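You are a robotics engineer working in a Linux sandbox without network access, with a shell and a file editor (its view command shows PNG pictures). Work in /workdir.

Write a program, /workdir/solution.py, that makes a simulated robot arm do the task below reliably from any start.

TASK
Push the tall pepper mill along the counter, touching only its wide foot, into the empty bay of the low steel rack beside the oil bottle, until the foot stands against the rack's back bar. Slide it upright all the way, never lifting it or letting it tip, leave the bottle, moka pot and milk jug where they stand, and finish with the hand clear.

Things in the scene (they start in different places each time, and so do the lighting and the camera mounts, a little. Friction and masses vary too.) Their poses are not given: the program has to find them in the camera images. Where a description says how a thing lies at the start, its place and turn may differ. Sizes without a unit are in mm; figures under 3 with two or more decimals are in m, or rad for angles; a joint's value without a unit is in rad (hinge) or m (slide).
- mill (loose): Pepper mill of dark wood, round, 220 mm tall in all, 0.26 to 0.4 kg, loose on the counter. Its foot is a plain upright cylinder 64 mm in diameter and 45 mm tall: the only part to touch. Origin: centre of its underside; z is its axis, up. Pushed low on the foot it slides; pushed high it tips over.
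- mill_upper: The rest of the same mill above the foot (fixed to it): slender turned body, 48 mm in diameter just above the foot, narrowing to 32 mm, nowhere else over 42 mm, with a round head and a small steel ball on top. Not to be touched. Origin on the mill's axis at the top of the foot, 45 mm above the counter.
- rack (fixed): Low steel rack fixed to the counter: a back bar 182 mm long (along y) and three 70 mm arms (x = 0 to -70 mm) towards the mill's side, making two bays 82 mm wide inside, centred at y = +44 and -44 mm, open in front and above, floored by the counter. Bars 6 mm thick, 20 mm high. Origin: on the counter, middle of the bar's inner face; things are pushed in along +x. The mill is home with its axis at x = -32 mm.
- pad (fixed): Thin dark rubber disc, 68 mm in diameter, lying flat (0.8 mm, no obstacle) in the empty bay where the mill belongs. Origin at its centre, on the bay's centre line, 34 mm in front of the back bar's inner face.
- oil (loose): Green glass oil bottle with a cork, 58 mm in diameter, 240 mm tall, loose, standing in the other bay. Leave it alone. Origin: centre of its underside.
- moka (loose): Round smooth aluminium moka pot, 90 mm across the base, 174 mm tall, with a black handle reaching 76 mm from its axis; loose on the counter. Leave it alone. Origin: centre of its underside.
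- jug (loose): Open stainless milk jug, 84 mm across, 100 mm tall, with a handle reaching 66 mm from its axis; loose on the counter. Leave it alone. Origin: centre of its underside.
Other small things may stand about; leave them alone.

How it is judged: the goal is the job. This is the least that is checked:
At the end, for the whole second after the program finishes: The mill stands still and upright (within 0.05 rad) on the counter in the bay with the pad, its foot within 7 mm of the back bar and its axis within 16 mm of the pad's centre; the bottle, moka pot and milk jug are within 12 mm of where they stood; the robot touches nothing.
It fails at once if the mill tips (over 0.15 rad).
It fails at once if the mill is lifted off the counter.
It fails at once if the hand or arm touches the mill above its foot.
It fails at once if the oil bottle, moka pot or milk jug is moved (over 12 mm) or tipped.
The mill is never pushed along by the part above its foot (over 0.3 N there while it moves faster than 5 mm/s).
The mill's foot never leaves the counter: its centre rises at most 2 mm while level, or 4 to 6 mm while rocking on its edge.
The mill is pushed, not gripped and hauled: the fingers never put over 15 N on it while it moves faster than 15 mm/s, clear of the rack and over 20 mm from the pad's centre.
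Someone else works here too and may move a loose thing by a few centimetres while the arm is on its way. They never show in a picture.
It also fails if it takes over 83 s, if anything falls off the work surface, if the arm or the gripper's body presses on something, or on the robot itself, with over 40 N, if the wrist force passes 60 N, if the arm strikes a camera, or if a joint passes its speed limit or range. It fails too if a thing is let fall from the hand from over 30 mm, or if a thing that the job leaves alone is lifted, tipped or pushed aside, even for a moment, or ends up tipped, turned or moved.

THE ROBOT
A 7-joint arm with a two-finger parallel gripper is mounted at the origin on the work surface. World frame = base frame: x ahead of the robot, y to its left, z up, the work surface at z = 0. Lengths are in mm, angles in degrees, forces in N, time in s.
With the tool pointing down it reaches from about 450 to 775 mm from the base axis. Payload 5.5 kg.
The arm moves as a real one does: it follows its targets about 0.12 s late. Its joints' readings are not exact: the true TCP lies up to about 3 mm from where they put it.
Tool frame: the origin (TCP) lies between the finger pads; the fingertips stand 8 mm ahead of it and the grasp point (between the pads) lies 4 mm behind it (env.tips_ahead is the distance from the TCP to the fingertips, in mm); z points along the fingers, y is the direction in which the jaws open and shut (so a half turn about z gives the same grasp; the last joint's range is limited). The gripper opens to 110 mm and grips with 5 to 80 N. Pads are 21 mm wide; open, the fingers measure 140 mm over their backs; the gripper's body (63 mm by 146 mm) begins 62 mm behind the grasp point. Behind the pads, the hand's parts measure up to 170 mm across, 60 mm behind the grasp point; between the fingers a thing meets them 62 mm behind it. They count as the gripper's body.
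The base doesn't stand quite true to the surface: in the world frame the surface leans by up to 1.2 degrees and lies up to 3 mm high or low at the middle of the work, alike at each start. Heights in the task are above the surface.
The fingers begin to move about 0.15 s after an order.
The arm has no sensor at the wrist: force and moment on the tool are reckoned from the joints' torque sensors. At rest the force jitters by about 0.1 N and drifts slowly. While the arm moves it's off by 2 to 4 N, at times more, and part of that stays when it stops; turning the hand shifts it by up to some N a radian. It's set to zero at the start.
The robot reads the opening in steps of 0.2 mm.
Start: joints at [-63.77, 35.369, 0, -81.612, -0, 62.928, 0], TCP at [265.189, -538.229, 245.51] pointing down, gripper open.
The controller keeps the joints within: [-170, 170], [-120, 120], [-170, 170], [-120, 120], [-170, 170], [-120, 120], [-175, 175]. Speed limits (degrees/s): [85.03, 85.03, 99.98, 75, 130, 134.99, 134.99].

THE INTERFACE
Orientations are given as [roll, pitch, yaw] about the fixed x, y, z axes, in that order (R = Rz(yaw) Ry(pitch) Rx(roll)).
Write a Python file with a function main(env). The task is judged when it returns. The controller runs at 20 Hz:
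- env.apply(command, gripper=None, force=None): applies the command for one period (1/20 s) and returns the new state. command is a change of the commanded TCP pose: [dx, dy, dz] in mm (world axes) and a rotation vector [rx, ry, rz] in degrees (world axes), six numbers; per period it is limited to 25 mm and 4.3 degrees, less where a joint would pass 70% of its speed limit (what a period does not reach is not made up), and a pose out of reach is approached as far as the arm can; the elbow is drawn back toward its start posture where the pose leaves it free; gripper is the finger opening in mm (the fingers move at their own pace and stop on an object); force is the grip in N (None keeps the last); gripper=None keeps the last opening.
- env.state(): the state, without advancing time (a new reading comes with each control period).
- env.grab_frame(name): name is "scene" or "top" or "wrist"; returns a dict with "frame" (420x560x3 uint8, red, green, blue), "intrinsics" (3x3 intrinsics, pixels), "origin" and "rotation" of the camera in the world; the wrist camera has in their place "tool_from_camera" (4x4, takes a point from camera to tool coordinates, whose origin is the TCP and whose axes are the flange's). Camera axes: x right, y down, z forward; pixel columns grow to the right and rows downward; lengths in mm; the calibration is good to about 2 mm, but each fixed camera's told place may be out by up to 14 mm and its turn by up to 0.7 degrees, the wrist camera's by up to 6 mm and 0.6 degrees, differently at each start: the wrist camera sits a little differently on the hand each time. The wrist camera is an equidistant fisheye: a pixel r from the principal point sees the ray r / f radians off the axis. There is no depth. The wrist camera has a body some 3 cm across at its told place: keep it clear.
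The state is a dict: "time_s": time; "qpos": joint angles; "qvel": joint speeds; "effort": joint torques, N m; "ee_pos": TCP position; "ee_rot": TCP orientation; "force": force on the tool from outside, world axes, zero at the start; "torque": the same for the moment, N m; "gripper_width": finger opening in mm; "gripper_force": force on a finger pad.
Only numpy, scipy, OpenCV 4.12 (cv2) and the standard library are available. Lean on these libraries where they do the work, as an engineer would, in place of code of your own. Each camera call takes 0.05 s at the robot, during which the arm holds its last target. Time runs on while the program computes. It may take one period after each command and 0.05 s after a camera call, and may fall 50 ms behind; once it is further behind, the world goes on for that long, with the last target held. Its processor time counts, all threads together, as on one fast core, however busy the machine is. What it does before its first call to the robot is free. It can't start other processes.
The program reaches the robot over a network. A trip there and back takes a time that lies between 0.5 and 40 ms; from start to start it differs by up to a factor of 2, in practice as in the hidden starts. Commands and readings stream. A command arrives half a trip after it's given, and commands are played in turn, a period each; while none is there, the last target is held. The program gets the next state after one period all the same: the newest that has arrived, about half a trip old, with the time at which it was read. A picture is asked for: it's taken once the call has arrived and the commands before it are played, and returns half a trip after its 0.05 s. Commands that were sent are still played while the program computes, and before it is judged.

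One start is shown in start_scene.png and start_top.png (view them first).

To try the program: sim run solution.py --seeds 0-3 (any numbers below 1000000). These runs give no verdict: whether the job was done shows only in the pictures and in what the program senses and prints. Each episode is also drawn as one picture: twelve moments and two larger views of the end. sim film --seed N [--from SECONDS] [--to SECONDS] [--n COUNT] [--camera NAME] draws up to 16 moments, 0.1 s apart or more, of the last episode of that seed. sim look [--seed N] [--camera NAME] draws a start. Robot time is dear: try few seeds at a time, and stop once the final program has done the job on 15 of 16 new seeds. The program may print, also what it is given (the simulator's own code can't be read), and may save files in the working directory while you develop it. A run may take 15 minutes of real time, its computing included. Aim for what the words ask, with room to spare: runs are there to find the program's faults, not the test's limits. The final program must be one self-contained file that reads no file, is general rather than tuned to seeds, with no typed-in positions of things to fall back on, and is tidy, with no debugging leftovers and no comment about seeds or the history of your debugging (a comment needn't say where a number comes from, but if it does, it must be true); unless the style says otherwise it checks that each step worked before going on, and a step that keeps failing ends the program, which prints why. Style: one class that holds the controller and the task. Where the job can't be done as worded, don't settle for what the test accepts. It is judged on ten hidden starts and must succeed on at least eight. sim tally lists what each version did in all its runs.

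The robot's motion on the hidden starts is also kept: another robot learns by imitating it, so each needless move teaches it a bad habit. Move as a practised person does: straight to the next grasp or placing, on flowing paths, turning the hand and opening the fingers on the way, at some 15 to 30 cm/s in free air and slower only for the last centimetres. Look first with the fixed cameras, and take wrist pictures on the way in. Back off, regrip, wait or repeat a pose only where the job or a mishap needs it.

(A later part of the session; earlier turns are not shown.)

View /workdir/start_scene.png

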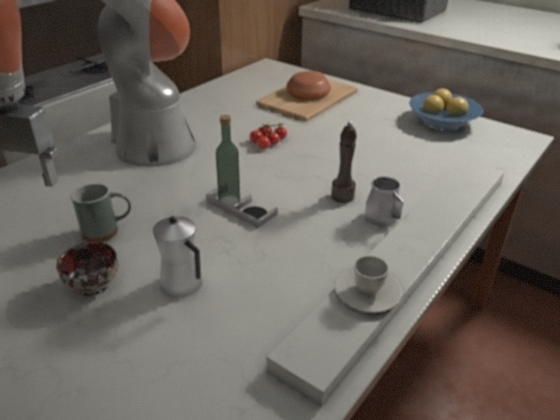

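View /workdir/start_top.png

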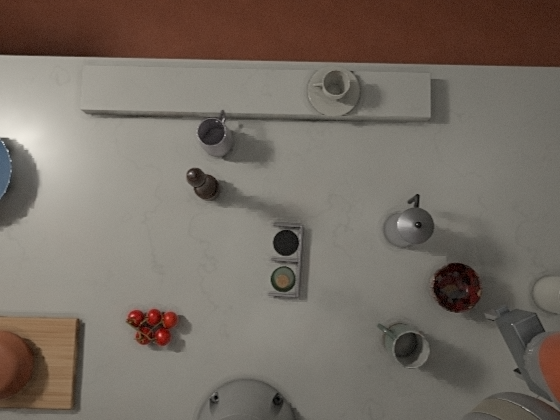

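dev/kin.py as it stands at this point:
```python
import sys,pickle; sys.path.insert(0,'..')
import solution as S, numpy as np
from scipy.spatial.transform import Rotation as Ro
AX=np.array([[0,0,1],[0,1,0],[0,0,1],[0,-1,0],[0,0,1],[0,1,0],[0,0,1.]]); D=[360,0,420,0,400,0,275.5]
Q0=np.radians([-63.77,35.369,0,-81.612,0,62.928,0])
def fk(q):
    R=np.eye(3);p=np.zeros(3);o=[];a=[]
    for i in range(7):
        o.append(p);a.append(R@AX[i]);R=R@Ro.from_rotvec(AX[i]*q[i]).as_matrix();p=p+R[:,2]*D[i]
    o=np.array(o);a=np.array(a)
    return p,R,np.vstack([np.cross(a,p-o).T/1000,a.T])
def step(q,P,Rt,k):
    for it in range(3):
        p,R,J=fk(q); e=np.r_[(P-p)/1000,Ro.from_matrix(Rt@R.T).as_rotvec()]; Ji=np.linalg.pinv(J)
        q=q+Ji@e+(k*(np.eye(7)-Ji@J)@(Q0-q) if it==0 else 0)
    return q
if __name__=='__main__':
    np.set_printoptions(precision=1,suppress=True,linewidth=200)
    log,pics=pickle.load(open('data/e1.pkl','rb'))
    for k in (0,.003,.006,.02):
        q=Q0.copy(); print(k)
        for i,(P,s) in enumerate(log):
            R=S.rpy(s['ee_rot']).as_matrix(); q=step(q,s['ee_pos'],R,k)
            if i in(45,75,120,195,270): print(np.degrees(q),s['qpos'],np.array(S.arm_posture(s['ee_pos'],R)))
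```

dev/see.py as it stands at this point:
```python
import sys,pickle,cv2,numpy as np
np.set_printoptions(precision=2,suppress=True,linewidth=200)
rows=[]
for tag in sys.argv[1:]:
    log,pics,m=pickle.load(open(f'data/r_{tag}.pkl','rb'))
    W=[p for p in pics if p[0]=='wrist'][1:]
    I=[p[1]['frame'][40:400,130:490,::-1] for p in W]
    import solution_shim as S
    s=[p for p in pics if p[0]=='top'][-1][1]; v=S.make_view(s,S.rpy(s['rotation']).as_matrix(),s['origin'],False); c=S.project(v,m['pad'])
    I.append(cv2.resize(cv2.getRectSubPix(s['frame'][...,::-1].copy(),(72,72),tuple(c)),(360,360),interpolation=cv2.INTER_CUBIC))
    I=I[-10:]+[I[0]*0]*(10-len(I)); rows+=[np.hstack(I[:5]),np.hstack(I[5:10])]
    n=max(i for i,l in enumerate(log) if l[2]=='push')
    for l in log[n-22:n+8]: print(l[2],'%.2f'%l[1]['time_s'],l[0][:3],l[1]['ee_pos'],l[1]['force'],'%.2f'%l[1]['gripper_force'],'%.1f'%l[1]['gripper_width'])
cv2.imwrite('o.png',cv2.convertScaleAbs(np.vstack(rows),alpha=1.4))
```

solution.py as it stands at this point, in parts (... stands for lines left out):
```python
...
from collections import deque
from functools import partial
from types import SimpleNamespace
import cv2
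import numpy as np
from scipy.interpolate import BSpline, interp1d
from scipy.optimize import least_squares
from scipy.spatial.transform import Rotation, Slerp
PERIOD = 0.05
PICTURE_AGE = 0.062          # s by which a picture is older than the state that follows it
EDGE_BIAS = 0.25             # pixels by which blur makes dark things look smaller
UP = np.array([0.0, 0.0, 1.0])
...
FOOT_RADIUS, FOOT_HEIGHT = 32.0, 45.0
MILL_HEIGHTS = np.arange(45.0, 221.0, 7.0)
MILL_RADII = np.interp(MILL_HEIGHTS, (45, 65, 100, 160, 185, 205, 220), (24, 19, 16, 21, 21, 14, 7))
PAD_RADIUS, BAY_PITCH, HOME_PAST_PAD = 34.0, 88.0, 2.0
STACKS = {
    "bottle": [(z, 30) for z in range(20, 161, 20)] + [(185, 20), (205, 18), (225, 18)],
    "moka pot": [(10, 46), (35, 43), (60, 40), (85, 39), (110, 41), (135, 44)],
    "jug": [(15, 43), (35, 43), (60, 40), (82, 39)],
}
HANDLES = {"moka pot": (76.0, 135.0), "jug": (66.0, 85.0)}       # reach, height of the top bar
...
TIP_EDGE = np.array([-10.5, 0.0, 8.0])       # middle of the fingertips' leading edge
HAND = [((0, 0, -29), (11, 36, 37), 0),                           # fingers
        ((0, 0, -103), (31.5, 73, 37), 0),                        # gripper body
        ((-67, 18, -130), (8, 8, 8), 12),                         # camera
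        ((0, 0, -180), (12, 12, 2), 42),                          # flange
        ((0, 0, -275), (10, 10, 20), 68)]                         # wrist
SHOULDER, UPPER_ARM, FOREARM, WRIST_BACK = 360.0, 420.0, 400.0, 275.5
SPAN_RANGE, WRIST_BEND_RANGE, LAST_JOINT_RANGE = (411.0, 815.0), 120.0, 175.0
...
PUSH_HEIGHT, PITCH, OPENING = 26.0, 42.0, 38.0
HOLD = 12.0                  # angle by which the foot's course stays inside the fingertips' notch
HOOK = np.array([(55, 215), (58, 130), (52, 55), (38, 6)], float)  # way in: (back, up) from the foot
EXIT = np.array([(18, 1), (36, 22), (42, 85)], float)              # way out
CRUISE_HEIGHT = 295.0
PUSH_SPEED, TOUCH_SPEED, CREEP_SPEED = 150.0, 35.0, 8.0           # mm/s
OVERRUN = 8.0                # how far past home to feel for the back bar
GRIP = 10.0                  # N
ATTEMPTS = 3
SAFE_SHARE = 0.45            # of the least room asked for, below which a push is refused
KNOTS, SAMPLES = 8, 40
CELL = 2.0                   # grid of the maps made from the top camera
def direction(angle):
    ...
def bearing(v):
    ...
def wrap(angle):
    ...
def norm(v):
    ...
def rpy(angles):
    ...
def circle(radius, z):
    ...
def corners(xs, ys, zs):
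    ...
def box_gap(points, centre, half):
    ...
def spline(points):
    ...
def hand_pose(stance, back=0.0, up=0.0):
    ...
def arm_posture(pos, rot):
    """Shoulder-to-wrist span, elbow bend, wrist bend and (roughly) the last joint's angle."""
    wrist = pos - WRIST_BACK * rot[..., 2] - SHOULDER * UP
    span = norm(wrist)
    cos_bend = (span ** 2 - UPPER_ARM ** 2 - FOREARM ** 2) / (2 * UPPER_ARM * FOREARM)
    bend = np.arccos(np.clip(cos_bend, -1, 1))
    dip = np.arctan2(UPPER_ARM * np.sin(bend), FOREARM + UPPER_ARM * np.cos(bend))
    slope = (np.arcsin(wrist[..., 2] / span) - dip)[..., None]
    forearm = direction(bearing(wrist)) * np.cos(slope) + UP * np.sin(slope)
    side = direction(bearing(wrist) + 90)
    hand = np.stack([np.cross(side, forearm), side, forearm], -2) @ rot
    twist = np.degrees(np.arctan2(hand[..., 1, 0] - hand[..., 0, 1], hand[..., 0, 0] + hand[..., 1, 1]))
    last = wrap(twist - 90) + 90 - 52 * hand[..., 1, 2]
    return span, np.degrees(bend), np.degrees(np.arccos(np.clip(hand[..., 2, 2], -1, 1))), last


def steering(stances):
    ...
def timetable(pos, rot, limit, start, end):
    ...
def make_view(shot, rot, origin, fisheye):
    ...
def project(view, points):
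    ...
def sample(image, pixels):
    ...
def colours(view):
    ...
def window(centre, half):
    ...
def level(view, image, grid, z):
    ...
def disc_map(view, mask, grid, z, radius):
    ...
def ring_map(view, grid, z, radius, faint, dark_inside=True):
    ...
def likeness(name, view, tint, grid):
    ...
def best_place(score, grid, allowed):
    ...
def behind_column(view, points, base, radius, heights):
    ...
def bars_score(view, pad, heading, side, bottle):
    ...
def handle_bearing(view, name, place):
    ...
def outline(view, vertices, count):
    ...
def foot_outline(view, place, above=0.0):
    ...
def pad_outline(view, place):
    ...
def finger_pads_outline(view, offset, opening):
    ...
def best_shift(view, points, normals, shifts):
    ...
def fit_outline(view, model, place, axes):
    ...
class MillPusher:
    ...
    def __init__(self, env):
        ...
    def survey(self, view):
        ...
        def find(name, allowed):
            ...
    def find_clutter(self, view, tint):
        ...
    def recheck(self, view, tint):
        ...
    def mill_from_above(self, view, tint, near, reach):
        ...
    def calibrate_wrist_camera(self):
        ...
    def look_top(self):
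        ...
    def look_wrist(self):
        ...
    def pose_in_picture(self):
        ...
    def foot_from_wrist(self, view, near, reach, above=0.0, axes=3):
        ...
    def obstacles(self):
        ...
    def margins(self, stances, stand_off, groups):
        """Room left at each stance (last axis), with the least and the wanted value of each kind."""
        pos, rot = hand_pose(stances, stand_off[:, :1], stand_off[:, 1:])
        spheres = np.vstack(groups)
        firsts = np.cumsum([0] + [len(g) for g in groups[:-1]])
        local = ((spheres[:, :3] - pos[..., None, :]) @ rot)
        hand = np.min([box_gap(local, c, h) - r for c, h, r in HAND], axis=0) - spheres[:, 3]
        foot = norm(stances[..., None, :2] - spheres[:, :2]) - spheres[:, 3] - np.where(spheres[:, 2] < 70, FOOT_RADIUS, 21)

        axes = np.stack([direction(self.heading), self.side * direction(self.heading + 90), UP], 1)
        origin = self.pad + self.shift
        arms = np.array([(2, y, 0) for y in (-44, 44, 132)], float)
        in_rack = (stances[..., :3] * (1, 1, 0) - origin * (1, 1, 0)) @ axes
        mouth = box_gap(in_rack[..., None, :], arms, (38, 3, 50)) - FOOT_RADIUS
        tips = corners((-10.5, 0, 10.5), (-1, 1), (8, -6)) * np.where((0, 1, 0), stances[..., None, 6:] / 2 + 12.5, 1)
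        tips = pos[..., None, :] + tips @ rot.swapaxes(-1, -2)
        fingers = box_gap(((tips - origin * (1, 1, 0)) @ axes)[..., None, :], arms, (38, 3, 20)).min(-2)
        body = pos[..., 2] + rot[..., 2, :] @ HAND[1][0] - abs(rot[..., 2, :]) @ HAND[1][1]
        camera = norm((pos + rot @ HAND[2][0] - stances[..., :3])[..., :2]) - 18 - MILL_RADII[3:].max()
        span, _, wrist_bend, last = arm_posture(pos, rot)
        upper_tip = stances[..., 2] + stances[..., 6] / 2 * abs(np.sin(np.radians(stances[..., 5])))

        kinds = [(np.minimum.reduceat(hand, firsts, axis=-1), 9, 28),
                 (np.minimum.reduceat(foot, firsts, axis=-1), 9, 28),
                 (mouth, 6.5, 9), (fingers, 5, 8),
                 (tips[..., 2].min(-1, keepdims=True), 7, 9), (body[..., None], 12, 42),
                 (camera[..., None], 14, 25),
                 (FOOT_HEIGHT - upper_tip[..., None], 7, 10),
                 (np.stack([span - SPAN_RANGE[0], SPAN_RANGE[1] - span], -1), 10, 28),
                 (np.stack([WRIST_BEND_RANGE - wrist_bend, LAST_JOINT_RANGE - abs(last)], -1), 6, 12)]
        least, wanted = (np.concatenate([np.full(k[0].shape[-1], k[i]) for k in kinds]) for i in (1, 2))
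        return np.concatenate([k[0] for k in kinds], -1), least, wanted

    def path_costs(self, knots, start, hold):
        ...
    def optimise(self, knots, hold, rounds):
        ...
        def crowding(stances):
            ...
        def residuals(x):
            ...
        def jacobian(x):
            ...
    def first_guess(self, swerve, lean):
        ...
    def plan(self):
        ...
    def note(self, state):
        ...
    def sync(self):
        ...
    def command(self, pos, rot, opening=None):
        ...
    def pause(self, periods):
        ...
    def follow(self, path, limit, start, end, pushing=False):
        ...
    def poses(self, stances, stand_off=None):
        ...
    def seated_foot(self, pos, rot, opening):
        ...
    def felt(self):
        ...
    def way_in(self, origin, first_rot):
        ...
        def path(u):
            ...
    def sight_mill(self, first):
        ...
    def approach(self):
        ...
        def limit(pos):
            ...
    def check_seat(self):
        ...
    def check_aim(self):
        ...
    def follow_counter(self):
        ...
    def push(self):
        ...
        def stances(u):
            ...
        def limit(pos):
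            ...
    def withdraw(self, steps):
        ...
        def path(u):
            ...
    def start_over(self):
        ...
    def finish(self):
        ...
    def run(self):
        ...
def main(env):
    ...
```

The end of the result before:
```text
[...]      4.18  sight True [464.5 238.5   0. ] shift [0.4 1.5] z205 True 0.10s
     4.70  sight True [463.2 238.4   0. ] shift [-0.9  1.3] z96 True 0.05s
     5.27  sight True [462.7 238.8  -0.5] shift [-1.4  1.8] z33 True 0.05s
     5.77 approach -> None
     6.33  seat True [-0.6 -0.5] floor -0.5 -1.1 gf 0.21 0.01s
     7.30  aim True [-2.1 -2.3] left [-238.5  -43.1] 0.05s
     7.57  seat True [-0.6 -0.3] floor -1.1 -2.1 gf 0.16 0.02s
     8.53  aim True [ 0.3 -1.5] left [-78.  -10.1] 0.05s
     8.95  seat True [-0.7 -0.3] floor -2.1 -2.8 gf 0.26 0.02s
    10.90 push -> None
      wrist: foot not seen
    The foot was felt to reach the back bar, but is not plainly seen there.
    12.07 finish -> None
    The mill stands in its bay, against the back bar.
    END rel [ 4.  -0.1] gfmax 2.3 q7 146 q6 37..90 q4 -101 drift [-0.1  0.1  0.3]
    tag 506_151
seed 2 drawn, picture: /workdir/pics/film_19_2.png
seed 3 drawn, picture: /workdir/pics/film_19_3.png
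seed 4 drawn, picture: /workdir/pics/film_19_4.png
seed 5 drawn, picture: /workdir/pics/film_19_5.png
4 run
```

```bash
cd /workdir/dev; cat > s2.py <<'E'
import pickle,cv2,numpy as np
np.set_printoptions(precision=1,suppress=True,linewidth=200)
log,pics,m=pickle.load(open('data/r_621_103.pkl','rb'))
P=np.array([265.19,-538.23,245.51])
for i,l in enumerate(log[:140]):
    P=P+l[0][:3]
    if i%4==0: print(l[2],'%.2f'%l[1]['time_s'],l[1]['ee_pos'],l[1]['ee_pos']-P,l[1]['qpos'].round(),l[1]['force'],l[1]['gripper_force'])
I=[p[1]['frame'][...,::-1] for p in pics[2:10]]
log,pics,m=pickle.load(open('data/r_588_91.pkl','rb'))
I=[p[1]['frame'][...,::-1] for p in pics[:1]+pics[2:5]]+I
cv2.imwrite('o.png',cv2.convertScaleAbs(cv2.resize(np.vstack([np.hstack(I[r*4:r*4+4]) for r in range(3)]),None,fx=.85,fy=.85),alpha=1.3))
E
python3 s2.py
```

View /workdir/dev/o.png

```text
approach 0.68 [ 265.2 -538.2  245.5] [-1.9 -1.7 -1.1] [-64.  35.   0. -82.  -0.  63.   0.] [-0.2 -0.3 -0.2] 0.0
approach 0.88 [ 270.8 -533.2  248.6] [-7.6 -7.  -4. ] [-63.  35.   0. -82.  -0.  63.   1.] [-1.3 -1.9 -0.7] 0.0
approach 1.08 [ 289.  -515.7  257.8] [-16.9 -17.9  -7.8] [-61.  33.   0. -83.  -0.  63.   3.] [-1.5 -3.4  0.4] 0.0
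approach 1.28 [ 321.2 -479.6  271.6] [-19.5 -25.6  -7.1] [-57.  31.   1. -85.  -0.  63.   8.] [-0.3 -2.2 -0.1] 0.0
approach 1.48 [ 354.8 -434.   282.7] [-17.5 -27.9  -4.5] [-52.  27.   2. -89.  -1.  62.  14.] [ 0.  -2.  -0.5] 0.0
approach 1.68 [ 384.7 -384.9  289.6] [-15.3 -29.4  -2.5] [-47.  24.   2. -93.  -2.  59.  20.] [-0.7 -1.2 -0.2] 0.0
approach 1.88 [ 410.7 -333.2  293.2] [-13.  -30.6  -1.1] [-41.  20.   3. -97.  -3.  56.  28.] [-0.1 -1.   0.6] 0.0
approach 2.08 [ 432.8 -279.6  294.7] [-10.6 -31.5  -0.3] [ -35.   18.    4. -101.   -5.   53.   36.] [-0.4 -1.2  0.2] 0.0
approach 2.28 [ 450.4 -224.4  295. ] [ -7.8 -32.3  -0. ] [ -27.   15.    5. -105.   -9.   50.   46.] [ 0.3 -1.   0.2] 0.0
approach 2.48 [ 463.  -167.8  294.9] [ -4.9 -32.9   0.1] [ -20.   13.    6. -109.  -14.   47.   58.] [ 0.7 -0.8 -0.9] 0.0
approach 2.68 [ 470.4 -110.3  294.5] [ -1.9 -33.3   0.3] [ -11.   11.    7. -112.  -22.   46.   73.] [ 0.1 -1.3  1.8] 0.0
approach 2.88 [472.4 -52.4 293.4] [  1.  -33.3   1. ] [  -2.   11.    8. -114.  -30.   46.   89.] [-0.1 -0.1 -0.2] 0.0
approach 3.08 [469.2   5.4 290.5] [  3.9 -32.9   2.4] [   8.   12.    9. -115.  -39.   49.  106.] [ 0.9 -1.6  0.7] 0.0
approach 3.28 [461.  62. 284.] [  6.9 -31.6   6.5] [  18.   14.   10. -116.  -47.   54.  122.] [ 0.8 -0.4  1.1] 0.0
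approach 3.48 [447.4 114.5 267.7] [  9.2 -22.9  15. ] [  28.   20.   11. -115.  -54.   60.  137.] [-0.8  0.5  1.9] 0.0
approach 3.68 [433.1 147.4 236.5] [ 5.8 -9.8 25.5] [  35.   25.   10. -115.  -57.   63.  146.] [-1.   0.4  2.4] 0.0
approach 4.05 [421.6 157.9 185.5] [ 4.2  1.3 31.7] [  39.   32.    8. -116.  -59.   60.  154.] [ 0.3 -0.3  2.8] 0.0
approach 4.25 [417.3 155.3 130.7] [ 0.2  2.7 27.6] [  41.   39.    6. -116.  -62.   57.  160.] [0.6 0.4 0. ] 0.0
approach 4.62 [422.1 147.8  84.6] [-7.7  7.7 16.9] [  42.   45.    3. -115.  -65.   52.  165.] [-1.2  0.7  2.2] 0.0
approach 4.83 [433.9 135.2  56.7] [-4.9  6.9 12.7] [  43.   49.   -0. -114.  -68.   49.  167.] [-0.6  1.2  0.1] 0.0
approach 5.03 [442.2 122.8  38.3] [-4.4  7.5  5.7] [  43.   52.   -3. -114.  -69.   46.  169.] [ 0.   1.5 -0.6] 0.0
approach 5.28 [449.3 110.2  29.6] [-3.   5.6  2.3] [  43.   53.   -6. -113.  -70.   43.  170.] [-1.2  0.5  1. ] 0.0
approach 5.48 [454.1 101.3  26.6] [-2.1  3.9  0.6] [  44.   54.   -7. -114.  -71.   42.  170.] [-1.3  0.7  1. ] 0.0
push 5.68 [457.5  95.4  26. ] [-2.4  2.8  0. ] [  44.   54.   -9. -114.  -71.   40.  169.] [-1.3  0.9  1.4] 0.2751750381061324
push 5.88 [462.2  90.4  25.9] [-3.6  3.6 -0. ] [  44.   54.  -10. -114.  -72.   39.  170.] [-1.8  0.9  1.3] 0.34487877597712213
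push 6.14 [471.7  81.4  25.8] [-4.3  3.8  0. ] [  45.   54.  -13. -115.  -75.   36.  170.] [-0.8  0.8  0.9] 0.25169861046379083
push 6.34 [482.8  71.8  25.7] [-10.5   9.   -0. ] [  45.   55.  -15. -115.  -78.   34.  171.] [-2.   1.3  0.1] 0.3883849218254909
push 6.60 [505.4  53.   25.6] [-11.    8.3  -0.1] [  45.   56.  -20. -115.  -85.   29.  173.] [-3.6  2.3  1. ] 0.5499564330966678
push 6.86 [517.4  40.   22. ] [-22.2  13.4  -3.6] [  53.   61.  -32. -115.  -84.   18.  175.] [-2.8  3.6  3.1] 0.7581020391080528
push 7.06 [536.3  26.1  21.5] [-26.9  15.4  -4.1] [  54.   64.  -37. -113.  -80.   13.  171.] [-1.9  0.   0.1] 0.6374627124750987
push 7.32 [558.1  11.9  21.7] [-21.9  13.5  -3.8] [  45.   61.  -30. -107.  -69.   21.  159.] [-2.2  1.1  0.4] 0.5104217745247297
push 7.58 [572.5  -1.2  21.6] [-17.6  12.2  -3.7] [  39.   61.  -25. -102.  -60.   29.  151.] [-1.   6.8  1.6] 3.289323069329839
start_over 7.78 [575.3  -2.4  21.6] [-11.3   2.2  -4.8] [ 38.  62. -23. -99. -57.  33. 149.] [-0.7  2.7 -0.8] 0.2932777418754995
start_over 7.97 [571.9   4.2  26.9] [-12.5   3.7 -12. ] [ 39.  61. -23. -99. -55.  34. 148.] [-0.1 -0.7 -0.2] 0.0
start_over 8.18 [570.    8.7  45.7] [-12.7   4.4 -21.4] [  39.   59.  -23. -100.  -54.   35.  146.] [-0.9 -0.1 -1.7] 0.0
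```

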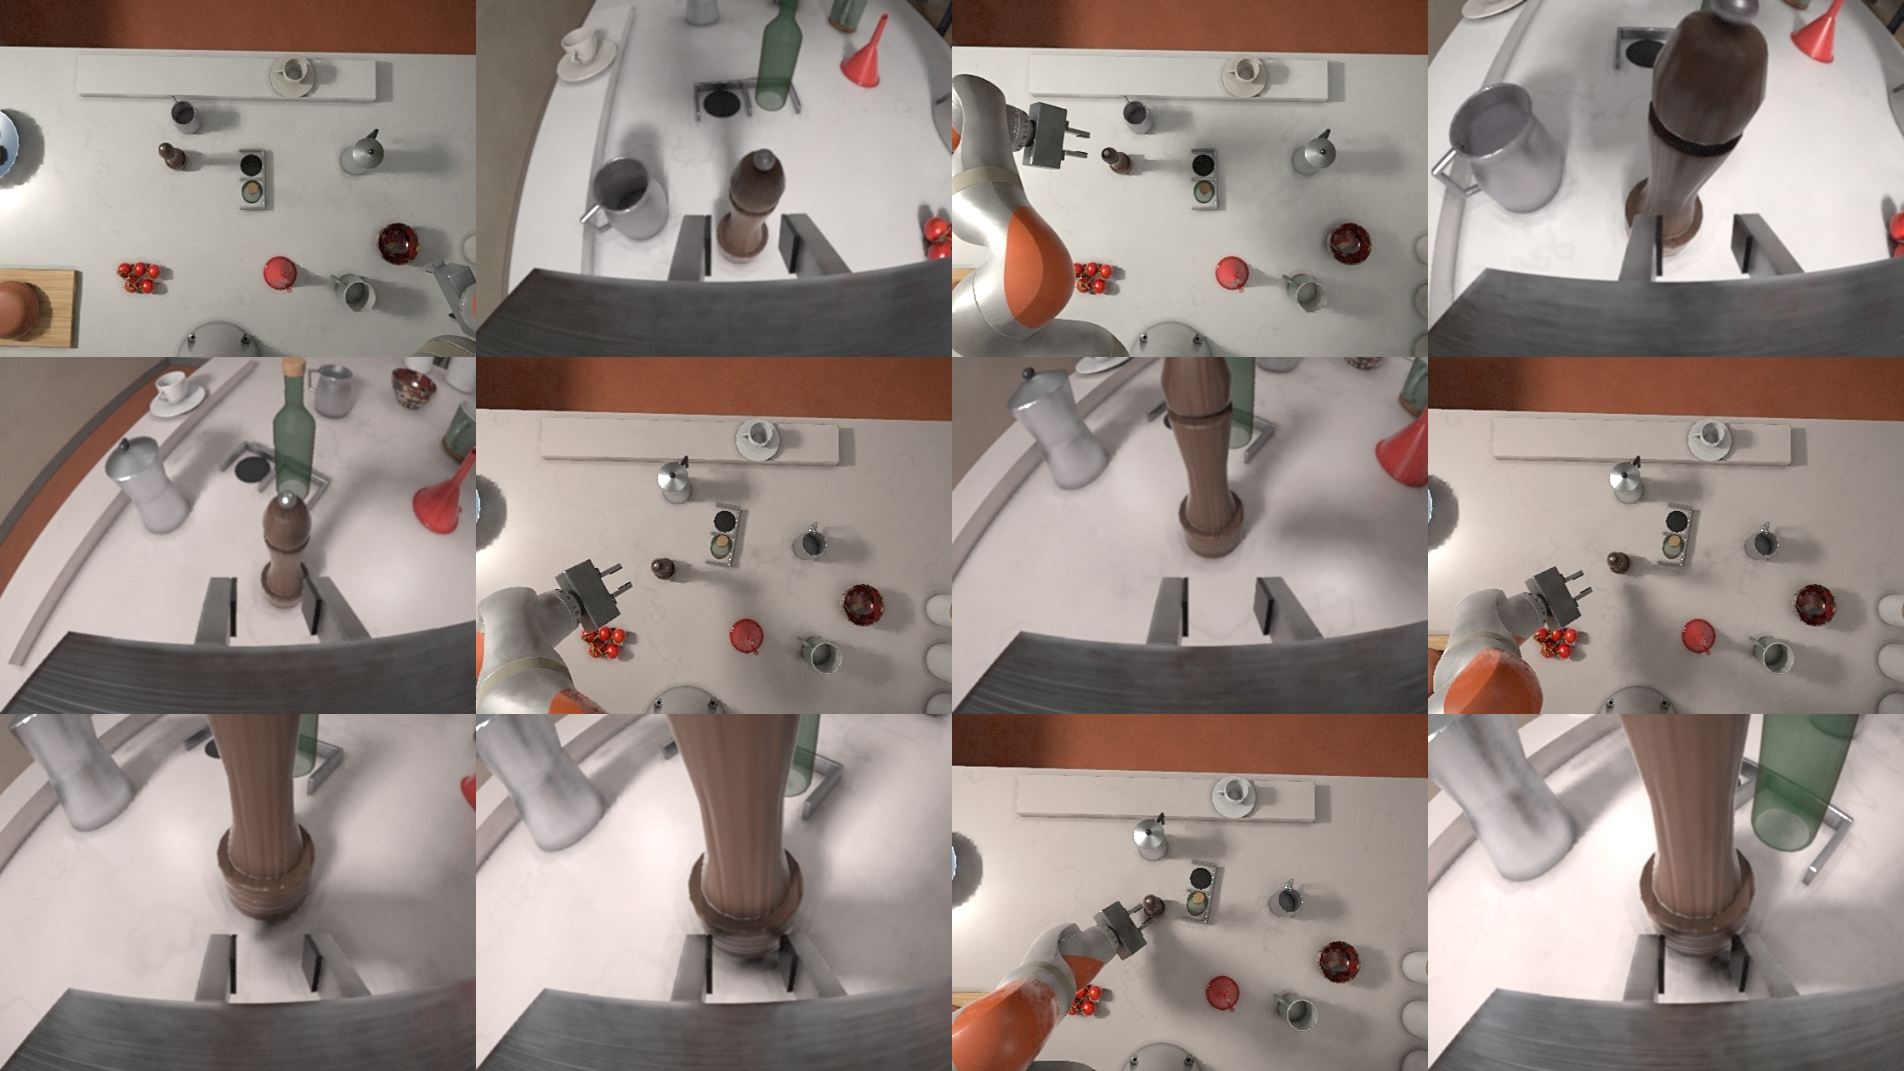

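```bash
cd /workdir/dev; cat > k3.py <<'E'
from kin import *
import glob
np.set_printoptions(precision=4,suppress=True,linewidth=200)
A=[];B=[]
for f in glob.glob('data/r_*.pkl'):
    log=pickle.load(open(f,'rb'))[0]; Q=np.radians([l[1]['qpos'] for l in log]); t=np.array([l[1]['time_s'] for l in log])
    for i in range(0,len(Q)-6,3):
        if abs(Q[i:i+7,6]).max()>3.03 or t[i+6]-t[i]>.31: continue
        q=Q[i+3]; n=np.linalg.svd(fk(q)[2])[2][-1]; n*=np.sign(n[2]); A.append(n*(Q0-q)); B.append(n@(Q[i+6]-Q[i])/6)
A=np.array(A);B=np.array(B); k=np.linalg.lstsq(A,B,rcond=None)[0]; print(k,B.std(),(B-A@k).std())
k=np.linalg.lstsq(A.sum(1,keepdims=True),B,rcond=None)[0]; print(k,(B-A.sum(1)*k).std())
import cv2
im=np.full((600,600,3),255,np.uint8); a=A.sum(1)
for x,y in zip(a,B): cv2.circle(im,(int(300+x*400),int(300-y*20000)),1,(0,0,0),-1)
cv2.imwrite('o.png',im); print(np.c_[a,B][np.argsort(a)][::25])
E
python3 k3.py
```

```text
[-0.0031 -0.0044  0.0218  0.      0.0184  0.0162 -0.0023] 0.0021436193256099954 0.0005005825373272803
[0.0028] 0.002283455919110401
[[-2.8294 -0.0091]
 [-0.5386 -0.0006]
 [-0.4648 -0.0043]
 [-0.4331  0.0003]
 [-0.3529 -0.    ]
 [-0.3006 -0.0043]
 [-0.247  -0.0021]
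 [-0.1948 -0.0024]
 [-0.0935 -0.0025]
 [ 0.     -0.    ]
 [ 0.0103 -0.0024]
 [ 0.0355 -0.0064]
 [ 0.0758 -0.0027]
 [ 0.1616 -0.0013]
 [ 0.3527 -0.0005]]
```

```bash
cd /workdir/dev; cat >> kin.py <<'E'
KN=np.array([-.003,-.004,.0218,0,.0184,.016,-.0023])
def track(cmds):
    q=Q0.copy(); Q=[]
    for P,Rt in cmds:
        for it in range(2):
            p,R,J=fk(q); e=np.r_[(P-p)/1000,Ro.from_matrix(Rt@R.T).as_rotvec()]; Ji=np.linalg.pinv(J); q=q+Ji@e+((np.eye(7)-Ji@J)@((Q0-q)*KN) if it==0 else 0)
        Q.append(q)
    return np.degrees(Q)
E
cd ..; python3 - <<'E'
s=open('solution.py').read()
def rep(a,b):
    global s
    assert s.count(a)==1,a
    s=s.replace(a,b)
rep("wrist bend and (roughly) the last joint's angle.","wrist bend and last joint's angle, with the elbow upright.")
rep('''    twist = np.degrees(np.arctan2(hand[..., 1, 0] - hand[..., 0, 1], hand[..., 0, 0] + hand[..., 1, 1]))
    last = wrap(twist - 90) + 90 - 52 * hand[..., 1, 2]
''','''    last = wrap(np.degrees(np.arctan2(hand[..., 2, 1], -hand[..., 2, 0])) - 110) + 110
''')
rep("(np.stack([WRIST_BEND_RANGE - wrist_bend, LAST_JOINT_RANGE - abs(last)], -1), 6, 12)]","(np.stack([wrist_bend - 8, WRIST_BEND_RANGE - wrist_bend, LAST_JOINT_RANGE - abs(last)], -1), 8, 16)]")
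open('solution.py','w').write(s)
s=open('dev/pl.py').read()
s=s.replace("-8]","-9]").replace("-8:]","-9:]")
a=s.index("    q=Q0.copy()"); b=s.index(" V=abs(")
s=s[:a]+"    Q=__import__('kin').track(cmds);"+s[b:]
open('dev/pl.py','w').write(s)
E
cd dev; cat > k4.py <<'E'
from kin import *
np.set_printoptions(precision=0,suppress=True,linewidth=200)
for tag in('621_103','506_151'):
    log=pickle.load(open(f'data/r_{tag}.pkl','rb'))[0][:125]
    c=[(l[1]['ee_pos'],S.rpy(l[1]['ee_rot']).as_matrix()) for l in log]; Q=track(c)
    for i in range(40,125,10): print(Q[i],log[i][1]['qpos'],np.array(S.arm_posture(*c[i])))
E
python3 k4.py; OMP_NUM_THREADS=1 python3 pl.py
```

```text
[ -11.   11.    6. -112.  -22.   46.   73.] [ -11.   11.    7. -112.  -22.   46.   73.] [460. 112.  45.  71.]
[  13.   13.    9. -116.  -43.   51.  114.] [  13.   13.   10. -116.  -44.   51.  114.] [436. 116.  50. 112.]
[  36.   25.    9. -115.  -57.   62.  146.] [  35.   25.   10. -115.  -57.   63.  146.] [440. 115.  59. 144.]
[  43.   44.    3. -115.  -64.   53.  164.] [  42.   44.    4. -115.  -64.   54.  164.] [441. 115.  52. 163.]
[  44.   52.   -4. -114.  -69.   45.  169.] [  43.   52.   -3. -114.  -69.   46.  169.] [450. 114.  48. 170.]
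[  44.   54.   -9. -114.  -71.   40.  169.] [  44.   54.   -8. -114.  -71.   41.  170.] [449. 114.  46. 172.]
[  45.   54.  -13. -115.  -74.   36.  170.] [  45.   54.  -13. -115.  -75.   36.  170.] [444. 115.  45. 173.]
[  45.   56.  -21. -115.  -88.   27.  175.] [  47.   57.  -24. -115.  -86.   25.  174.] [442. 115.  43. 174.]
[  38.   59.  -21. -107.  -78.   28.  163.] [  45.   61.  -30. -107.  -69.   21.  159.] [487. 107.  43. 166.]
[ -11.   18.    4. -101.  -15.   57.   69.] [ -11.   18.    4. -101.  -15.   57.   69.] [524. 101.  57.  68.]
[   9.   20.    5. -100.  -24.   62.   97.] [   9.   20.    5. -100.  -24.   62.   97.] [528. 100.  62.  96.]
[ 30.  28.   5. -92. -30.  74. 122.] [ 30.  28.   4. -92. -30.  74. 121.] [568.  92.  73. 120.]
[ 47.  44.   2. -76. -32.  89. 138.] [ 47.  44.   1. -76. -31.  89. 138.] [646.  76.  89. 137.]
[ 51.  57.  -1. -72. -30.  83. 144.] [ 52.  57.  -2. -72. -29.  83. 143.] [664.  72.  83. 144.]
[ 52.  64.  -4. -72. -29.  75. 146.] [ 52.  64.  -5. -72. -28.  75. 145.] [661.  72.  76. 148.]
[ 51.  65.  -6. -76. -28.  70. 146.] [ 52.  65.  -7. -76. -27.  70. 145.] [646.  76.  72. 149.]
[ 51.  64.  -8. -79. -27.  68. 145.] [ 52.  64.  -9. -79. -26.  67. 144.] [635.  79.  70. 149.]
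[ 50.  62. -11. -84. -28.  62. 143.] [ 50.  62. -12. -84. -27.  62. 142.] [608.  84.  66. 149.]
 79 BAD t0.75 cost 3388 hand  -2 foot  24 mouth -0 fing 16 rest [ 12.  43.  13.   7.  82. 128.   5.  59.   6.] steer 11 h 33 lean-17 pitch 28-38 psi  27.. -5 w30-34 q7 156/169 q6  -8.. 77 q4 -106 v 0.49/0.47 j1 T5.4+6.3 fly 58 41
 69 BAD t0.92 cost 1539 hand   4 foot  24 mouth  3 fing -3 rest [14. 28. 36. 12. 87. 51. 36. 35. 14.] steer  8 h 33 lean -0 pitch 41-64 psi -13.. 29 w27-41 q7 143/161 q6 -11..101 q4 -105 v 0.52/0.86 j3 T5.2+5.5 fly 40 42 !!!
101 ok  t0.55 cost 1334 hand   7 foot  30 mouth  5 fing  5 rest [  7.  41.  18.   8. 124. 170.   7.  75.   7.] steer 11 h 29 lean-21 pitch 27-32 psi   6.. -1 w37-40 q7 155/168 q6  -5.. 65 q4 -99 v 0.54/0.45 j1 T4.8+4.8 fly 59 43
 23 ok  t0.72 cost  784 hand   7 foot  24 mouth  5 fing  3 rest [  8.  22.  34.  10. 138.  84.  34.  44.   9.] steer  9 h 31 lean-14 pitch 39-54 psi   5.. 24 w23-38 q7 147/166 q6  23.. 90 q4 -96 v 0.52/0.51 j4 T5.3+4.9 fly 40 40
 10 ok  t0.88 cost  730 hand   8 foot  31 mouth  6 fing  8 rest [  9.  42.  14.   9. 100. 160.  14.  58.   9.] steer 11 h 30 lean-17 pitch 29-36 psi   0..  1 w35-38 q7 153/166 q6  -3.. 77 q4 -103 v 0.52/0.49 j1 T4.8+5.0 fly 46 41
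 46 ok  t0.13 cost  617 hand   7 foot  27 mouth  5 fing  4 rest [ 11.  28.  40.  10. 110. 140.  33.  51.  12.] steer 10 h 32 lean-10 pitch 43-55 psi   6.. 21 w24-38 q7 144/163 q6  15.. 83 q4 -101 v 0.51/0.36 j4 T5.2+5.0 fly 41 41
 55 ok  t0.49 cost  594 hand   8 foot  16 mouth  6 fing  8 rest [13. 52. 16. 12. 93. 83. 39. 34.  9.] steer 11 h 30 lean -8 pitch 35-38 psi   3..  4 w38-46 q7 159/166 q6  37.. 84 q4 -105 v 0.51/0.51 j4 T4.8+4.8 fly 12 42
 59 ok  t0.11 cost  580 hand  20 foot  27 mouth  6 fing  5 rest [11. 50. 22. 19. 31. 39. 41. 33. 11.] steer 12 h 26 lean  0 pitch 36-44 psi  17.. -7 w37-43 q7 145/164 q6  33.. 96 q4 -116 v 0.52/0.38 j4 T5.6+6.5 fly 79 40
 92 ok  t0.10 cost  552 hand  23 foot  25 mouth  7 fing  8 rest [ 10.  46.  37.  18. 153.  50.  40.  37.  29.] steer 17 h 26 lean -2 pitch 41-44 psi  12..  3 w38-38 q7 131/146 q6  33.. 98 q4 -93 v 0.52/0.38 j4 T5.6+6.8 fly 42 39
125 ok  t0.13 cost  536 hand   9 foot  26 mouth  6 fing  8 rest [  9.  43.  23.  11. 101. 145.  17.  57.  13.] steer 12 h 29 lean-14 pitch 35-38 psi  14.. -3 w37-38 q7 147/162 q6   0.. 78 q4 -103 v 0.49/0.33 j4 T5.2+5.5 fly 43 41
  2 ok  t0.30 cost  499 hand   9 foot  28 mouth  6 fing  4 rest [ 12.  36.  24.  13.  31. 213.  25.  62.  14.] steer 10 h 30 lean -5 pitch 37-52 psi  35.. 19 w26-37 q7 159/161 q6  13.. 64 q4 -115 v 0.59/0.41 j1 T4.5+4.7 fly 51 45
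 85 ok  t0.22 cost  493 hand  16 foot  28 mouth  6 fing  7 rest [  9.  45.  30.  17. 132.  50.  36.  41.  25.] steer 12 h 26 lean -5 pitch 39-43 psi  13..  5 w37-38 q7 133/150 q6  27.. 95 q4 -97 v 0.52/0.37 j4 T5.8+6.5 fly 42 40
108 ok  t0.06 cost  469 hand  26 foot  28 mouth  6 fing  9 rest [ 11.  48.  41.  19. 133. 168.  44.  48.  26.] steer 34 h 26 lean  0 pitch 43-45 psi  18..  1 w38-38 q7 145/149 q6  38.. 91 q4 -101 v 0.51/0.29 j4 T5.3+6.5 fly 42 40
 31 ok  t0.05 cost  458 hand  26 foot  24 mouth  9 fing  8 rest [ 12.  53.  37.  19. 151.  78.  40.  36.  30.] steer 35 h 26 lean -0 pitch 41-42 psi   0.. -2 w38-38 q7 139/145 q6  33..101 q4 -94 v 0.52/0.33 j4 T5.5+6.5 fly 42 40
115 ok  t0.05 cost  436 hand  26 foot  31 mouth  7 fing  9 rest [ 11.  48.  41.  19.  97. 219.  39.  61.  22.] steer 34 h 26 lean  0 pitch 43-45 psi  19..  0 w38-38 q7 151/153 q6  32.. 81 q4 -109 v 0.53/0.30 j1 T5.2+6.5 fly 57 41
 78 ok  t0.09 cost  428 hand  25 foot  27 mouth  8 fing  9 rest [  9.  44.  28.  18. 174.  45.  39.  43.  33.] steer 12 h 26 lean -4 pitch 38-45 psi   9..  0 w38-39 q7 127/142 q6  32.. 92 q4 -89 v 0.52/0.39 j4 T5.7+6.2 fly 42 40
112 ok  t0.19 cost  424 hand  24 foot  22 mouth  9 fing  7 rest [12. 53. 26. 19. 91. 60. 38. 37. 24.] steer 22 h 26 lean -1 pitch 37-41 psi  10..  4 w38-38 q7 138/151 q6  30..101 q4 -107 v 0.52/0.33 j4 T5.5+6.3 fly 42 40
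 52 ok  t0.04 cost  419 hand  26 foot  29 mouth  6 fing  7 rest [ 11.  48.  41.  19. 155. 135.  49.  43.  27.] steer 32 h 26 lean  0 pitch 43-46 psi  25..  3 w38-38 q7 144/148 q6  47.. 95 q4 -100 v 0.51/0.27 j4 T5.5+6.3 fly 45 39
122 ok  t0.18 cost  410 hand  23 foot  21 mouth  9 fing  7 rest [ 12.  53.  28.  19. 101.  60.  37.  36.  26.] steer 24 h 26 lean -1 pitch 38-41 psi   4..  3 w38-38 q7 137/149 q6  29..102 q4 -105 v 0.52/0.33 j4 T5.5+6.2 fly 48 40
130 ok  t0.04 cost  406 hand  21 foot  23 mouth  8 fing 10 rest [ 12.  52.  38.  19.  37. 117.  38.  37.  16.] steer 35 h 26 lean  1 pitch 42-42 psi   2.. -0 w38-38 q7 150/159 q6  27..102 q4 -116 v 0.52/0.37 j4 T5.5+6.3 fly 41 40
134 ok  t0.08 cost  405 hand  19 foot  24 mouth  6 fing  6 rest [ 9. 44. 28. 18. 40. 70. 41. 34. 14.] steer 23 h 26 lean  2 pitch 36-46 psi -14.. -7 w37-38 q7 143/161 q6  28..106 q4 -116 v 0.52/0.38 j4 T5.5+6.2 fly 43 41
114 ok  t0.10 cost  400 hand  25 foot  24 mouth  8 fing  9 rest [ 12.  53.  33.  19. 156.  55.  38.  36.  34.] steer 26 h 26 lean -1 pitch 39-42 psi  -0.. -0 w38-38 q7 132/141 q6  31..101 q4 -96 v 0.52/0.30 j4 T5.5+6.2 fly 85 40
 28 ok  t0.13 cost  392 hand  26 foot  27 mouth  9 fing  7 rest [ 11.  49.  26.  18. 139.  56.  46.  39.  24.] steer 11 h 26 lean -2 pitch 37-43 psi  17.. -3 w38-38 q7 137/151 q6  42.. 99 q4 -96 v 0.52/0.34 j4 T5.6+6.2 fly 104 40
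 68 ok  t0.26 cost  334 hand  23 foot  17 mouth  6 fing  6 rest [  8.  41.  33.  10.  24. 191.  28.  58.  51.] steer 12 h 28 lean 16 pitch 30-37 psi  33..  5 w37-46 q7 125/125 q6  29.. 66 q4 -117 v 0.56/0.42 j1 T4.3+4.2 fly 39 41
 29 ok  t0.06 cost  308 hand  24 foot  33 mouth  7 fing  9 rest [ 11.  50.  36.  19. 123. 173.  36.  64.  27.] steer 33 h 26 lean -1 pitch 41-44 psi  22..  0 w38-38 q7 145/148 q6  31.. 74 q4 -104 v 0.53/0.26 j1 T4.8+5.8 fly 52 42
  5 ok  t0.04 cost  261 hand  25 foot  22 mouth  7 fing  6 rest [ 12.  53.  39.  19. 118. 174.  42.  49.  25.] steer 33 h 26 lean -0 pitch 42-42 psi  15..  6 w37-38 q7 146/150 q6  37.. 90 q4 -101 v 0.51/0.31 j4 T5.2+5.6 fly 72 40
 22 ok  t0.04 cost  221 hand  26 foot  25 mouth  8 fing  9 rest [ 12.  53.  39.  19. 116. 137.  37.  45.  29.] steer 35 h 26 lean -0 pitch 42-42 psi  -9..  0 w38-38 q7 141/146 q6  27.. 92 q4 -103 v 0.51/0.33 j4 T4.9+5.5 fly 76 41
136 ok  t0.04 cost  196 hand  27 foot  33 mouth  9 fing  9 rest [ 11.  51.  36.  19. 200.  59.  48.  35.  34.] steer 28 h 26 lean -1 pitch 41-43 psi  -2.. -1 w38-38 q7 134/141 q6  45..101 q4 -88 v 0.52/0.42 j4 T5.3+5.3 fly 51 40
 41 ok  t0.05 cost  162 hand  30 foot  28 mouth  7 fing  7 rest [ 12.  53.  39.  19. 157. 222.  46.  59.  29.] steer 33 h 26 lean -0 pitch 42-42 psi  21..  4 w38-38 q7 143/146 q6  43.. 80 q4 -103 v 0.50/0.27 j1 T5.2+5.0 fly 137 40
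 61 ok  t0.17 cost  162 hand  56 foot  29 mouth  6 fing  5 rest [ 10.  43.  24.  15.  28. 335.  18.  69.  17.] steer 12 h 28 lean  5 pitch 34-46 psi  19.. 36 w38-39 q7 156/158 q6   3.. 71 q4 -117 v 0.62/0.49 j1 T4.4+4.7 fly 162 42 !!!
  9 ok  t0.07 cost  137 hand  26 foot  24 mouth  8 fing  7 rest [ 12.  53.  39.  19.  95. 193.  39.  52.  25.] steer 35 h 26 lean -0 pitch 42-42 psi  -0..  3 w38-38 q7 146/150 q6  32.. 87 q4 -106 v 0.50/0.33 j1 T5.0+4.9 fly 72 41
 53 ok  t0.08 cost  106 hand  22 foot  21 mouth  8 fing  9 rest [ 12.  52.  31.  19.  40. 108.  37.  37.  16.] steer 23 h 26 lean  0 pitch 39-42 psi -50..  1 w37-38 q7 151/159 q6  27..103 q4 -116 v 0.52/0.51 j4 T4.7+4.2 fly 32 44
 95 ok  t0.06 cost   71 hand  25 foot  24 mouth  8 fing  9 rest [ 11.  52.  39.  19. 154.  86.  48.  36.  27.] steer 26 h 26 lean -1 pitch 42-42 psi -13..  1 w38-38 q7 141/148 q6  47..101 q4 -93 v 0.52/0.38 j4 T5.0+4.2 fly 28 41
bad 2 132 median t 0.06778487749999994
```

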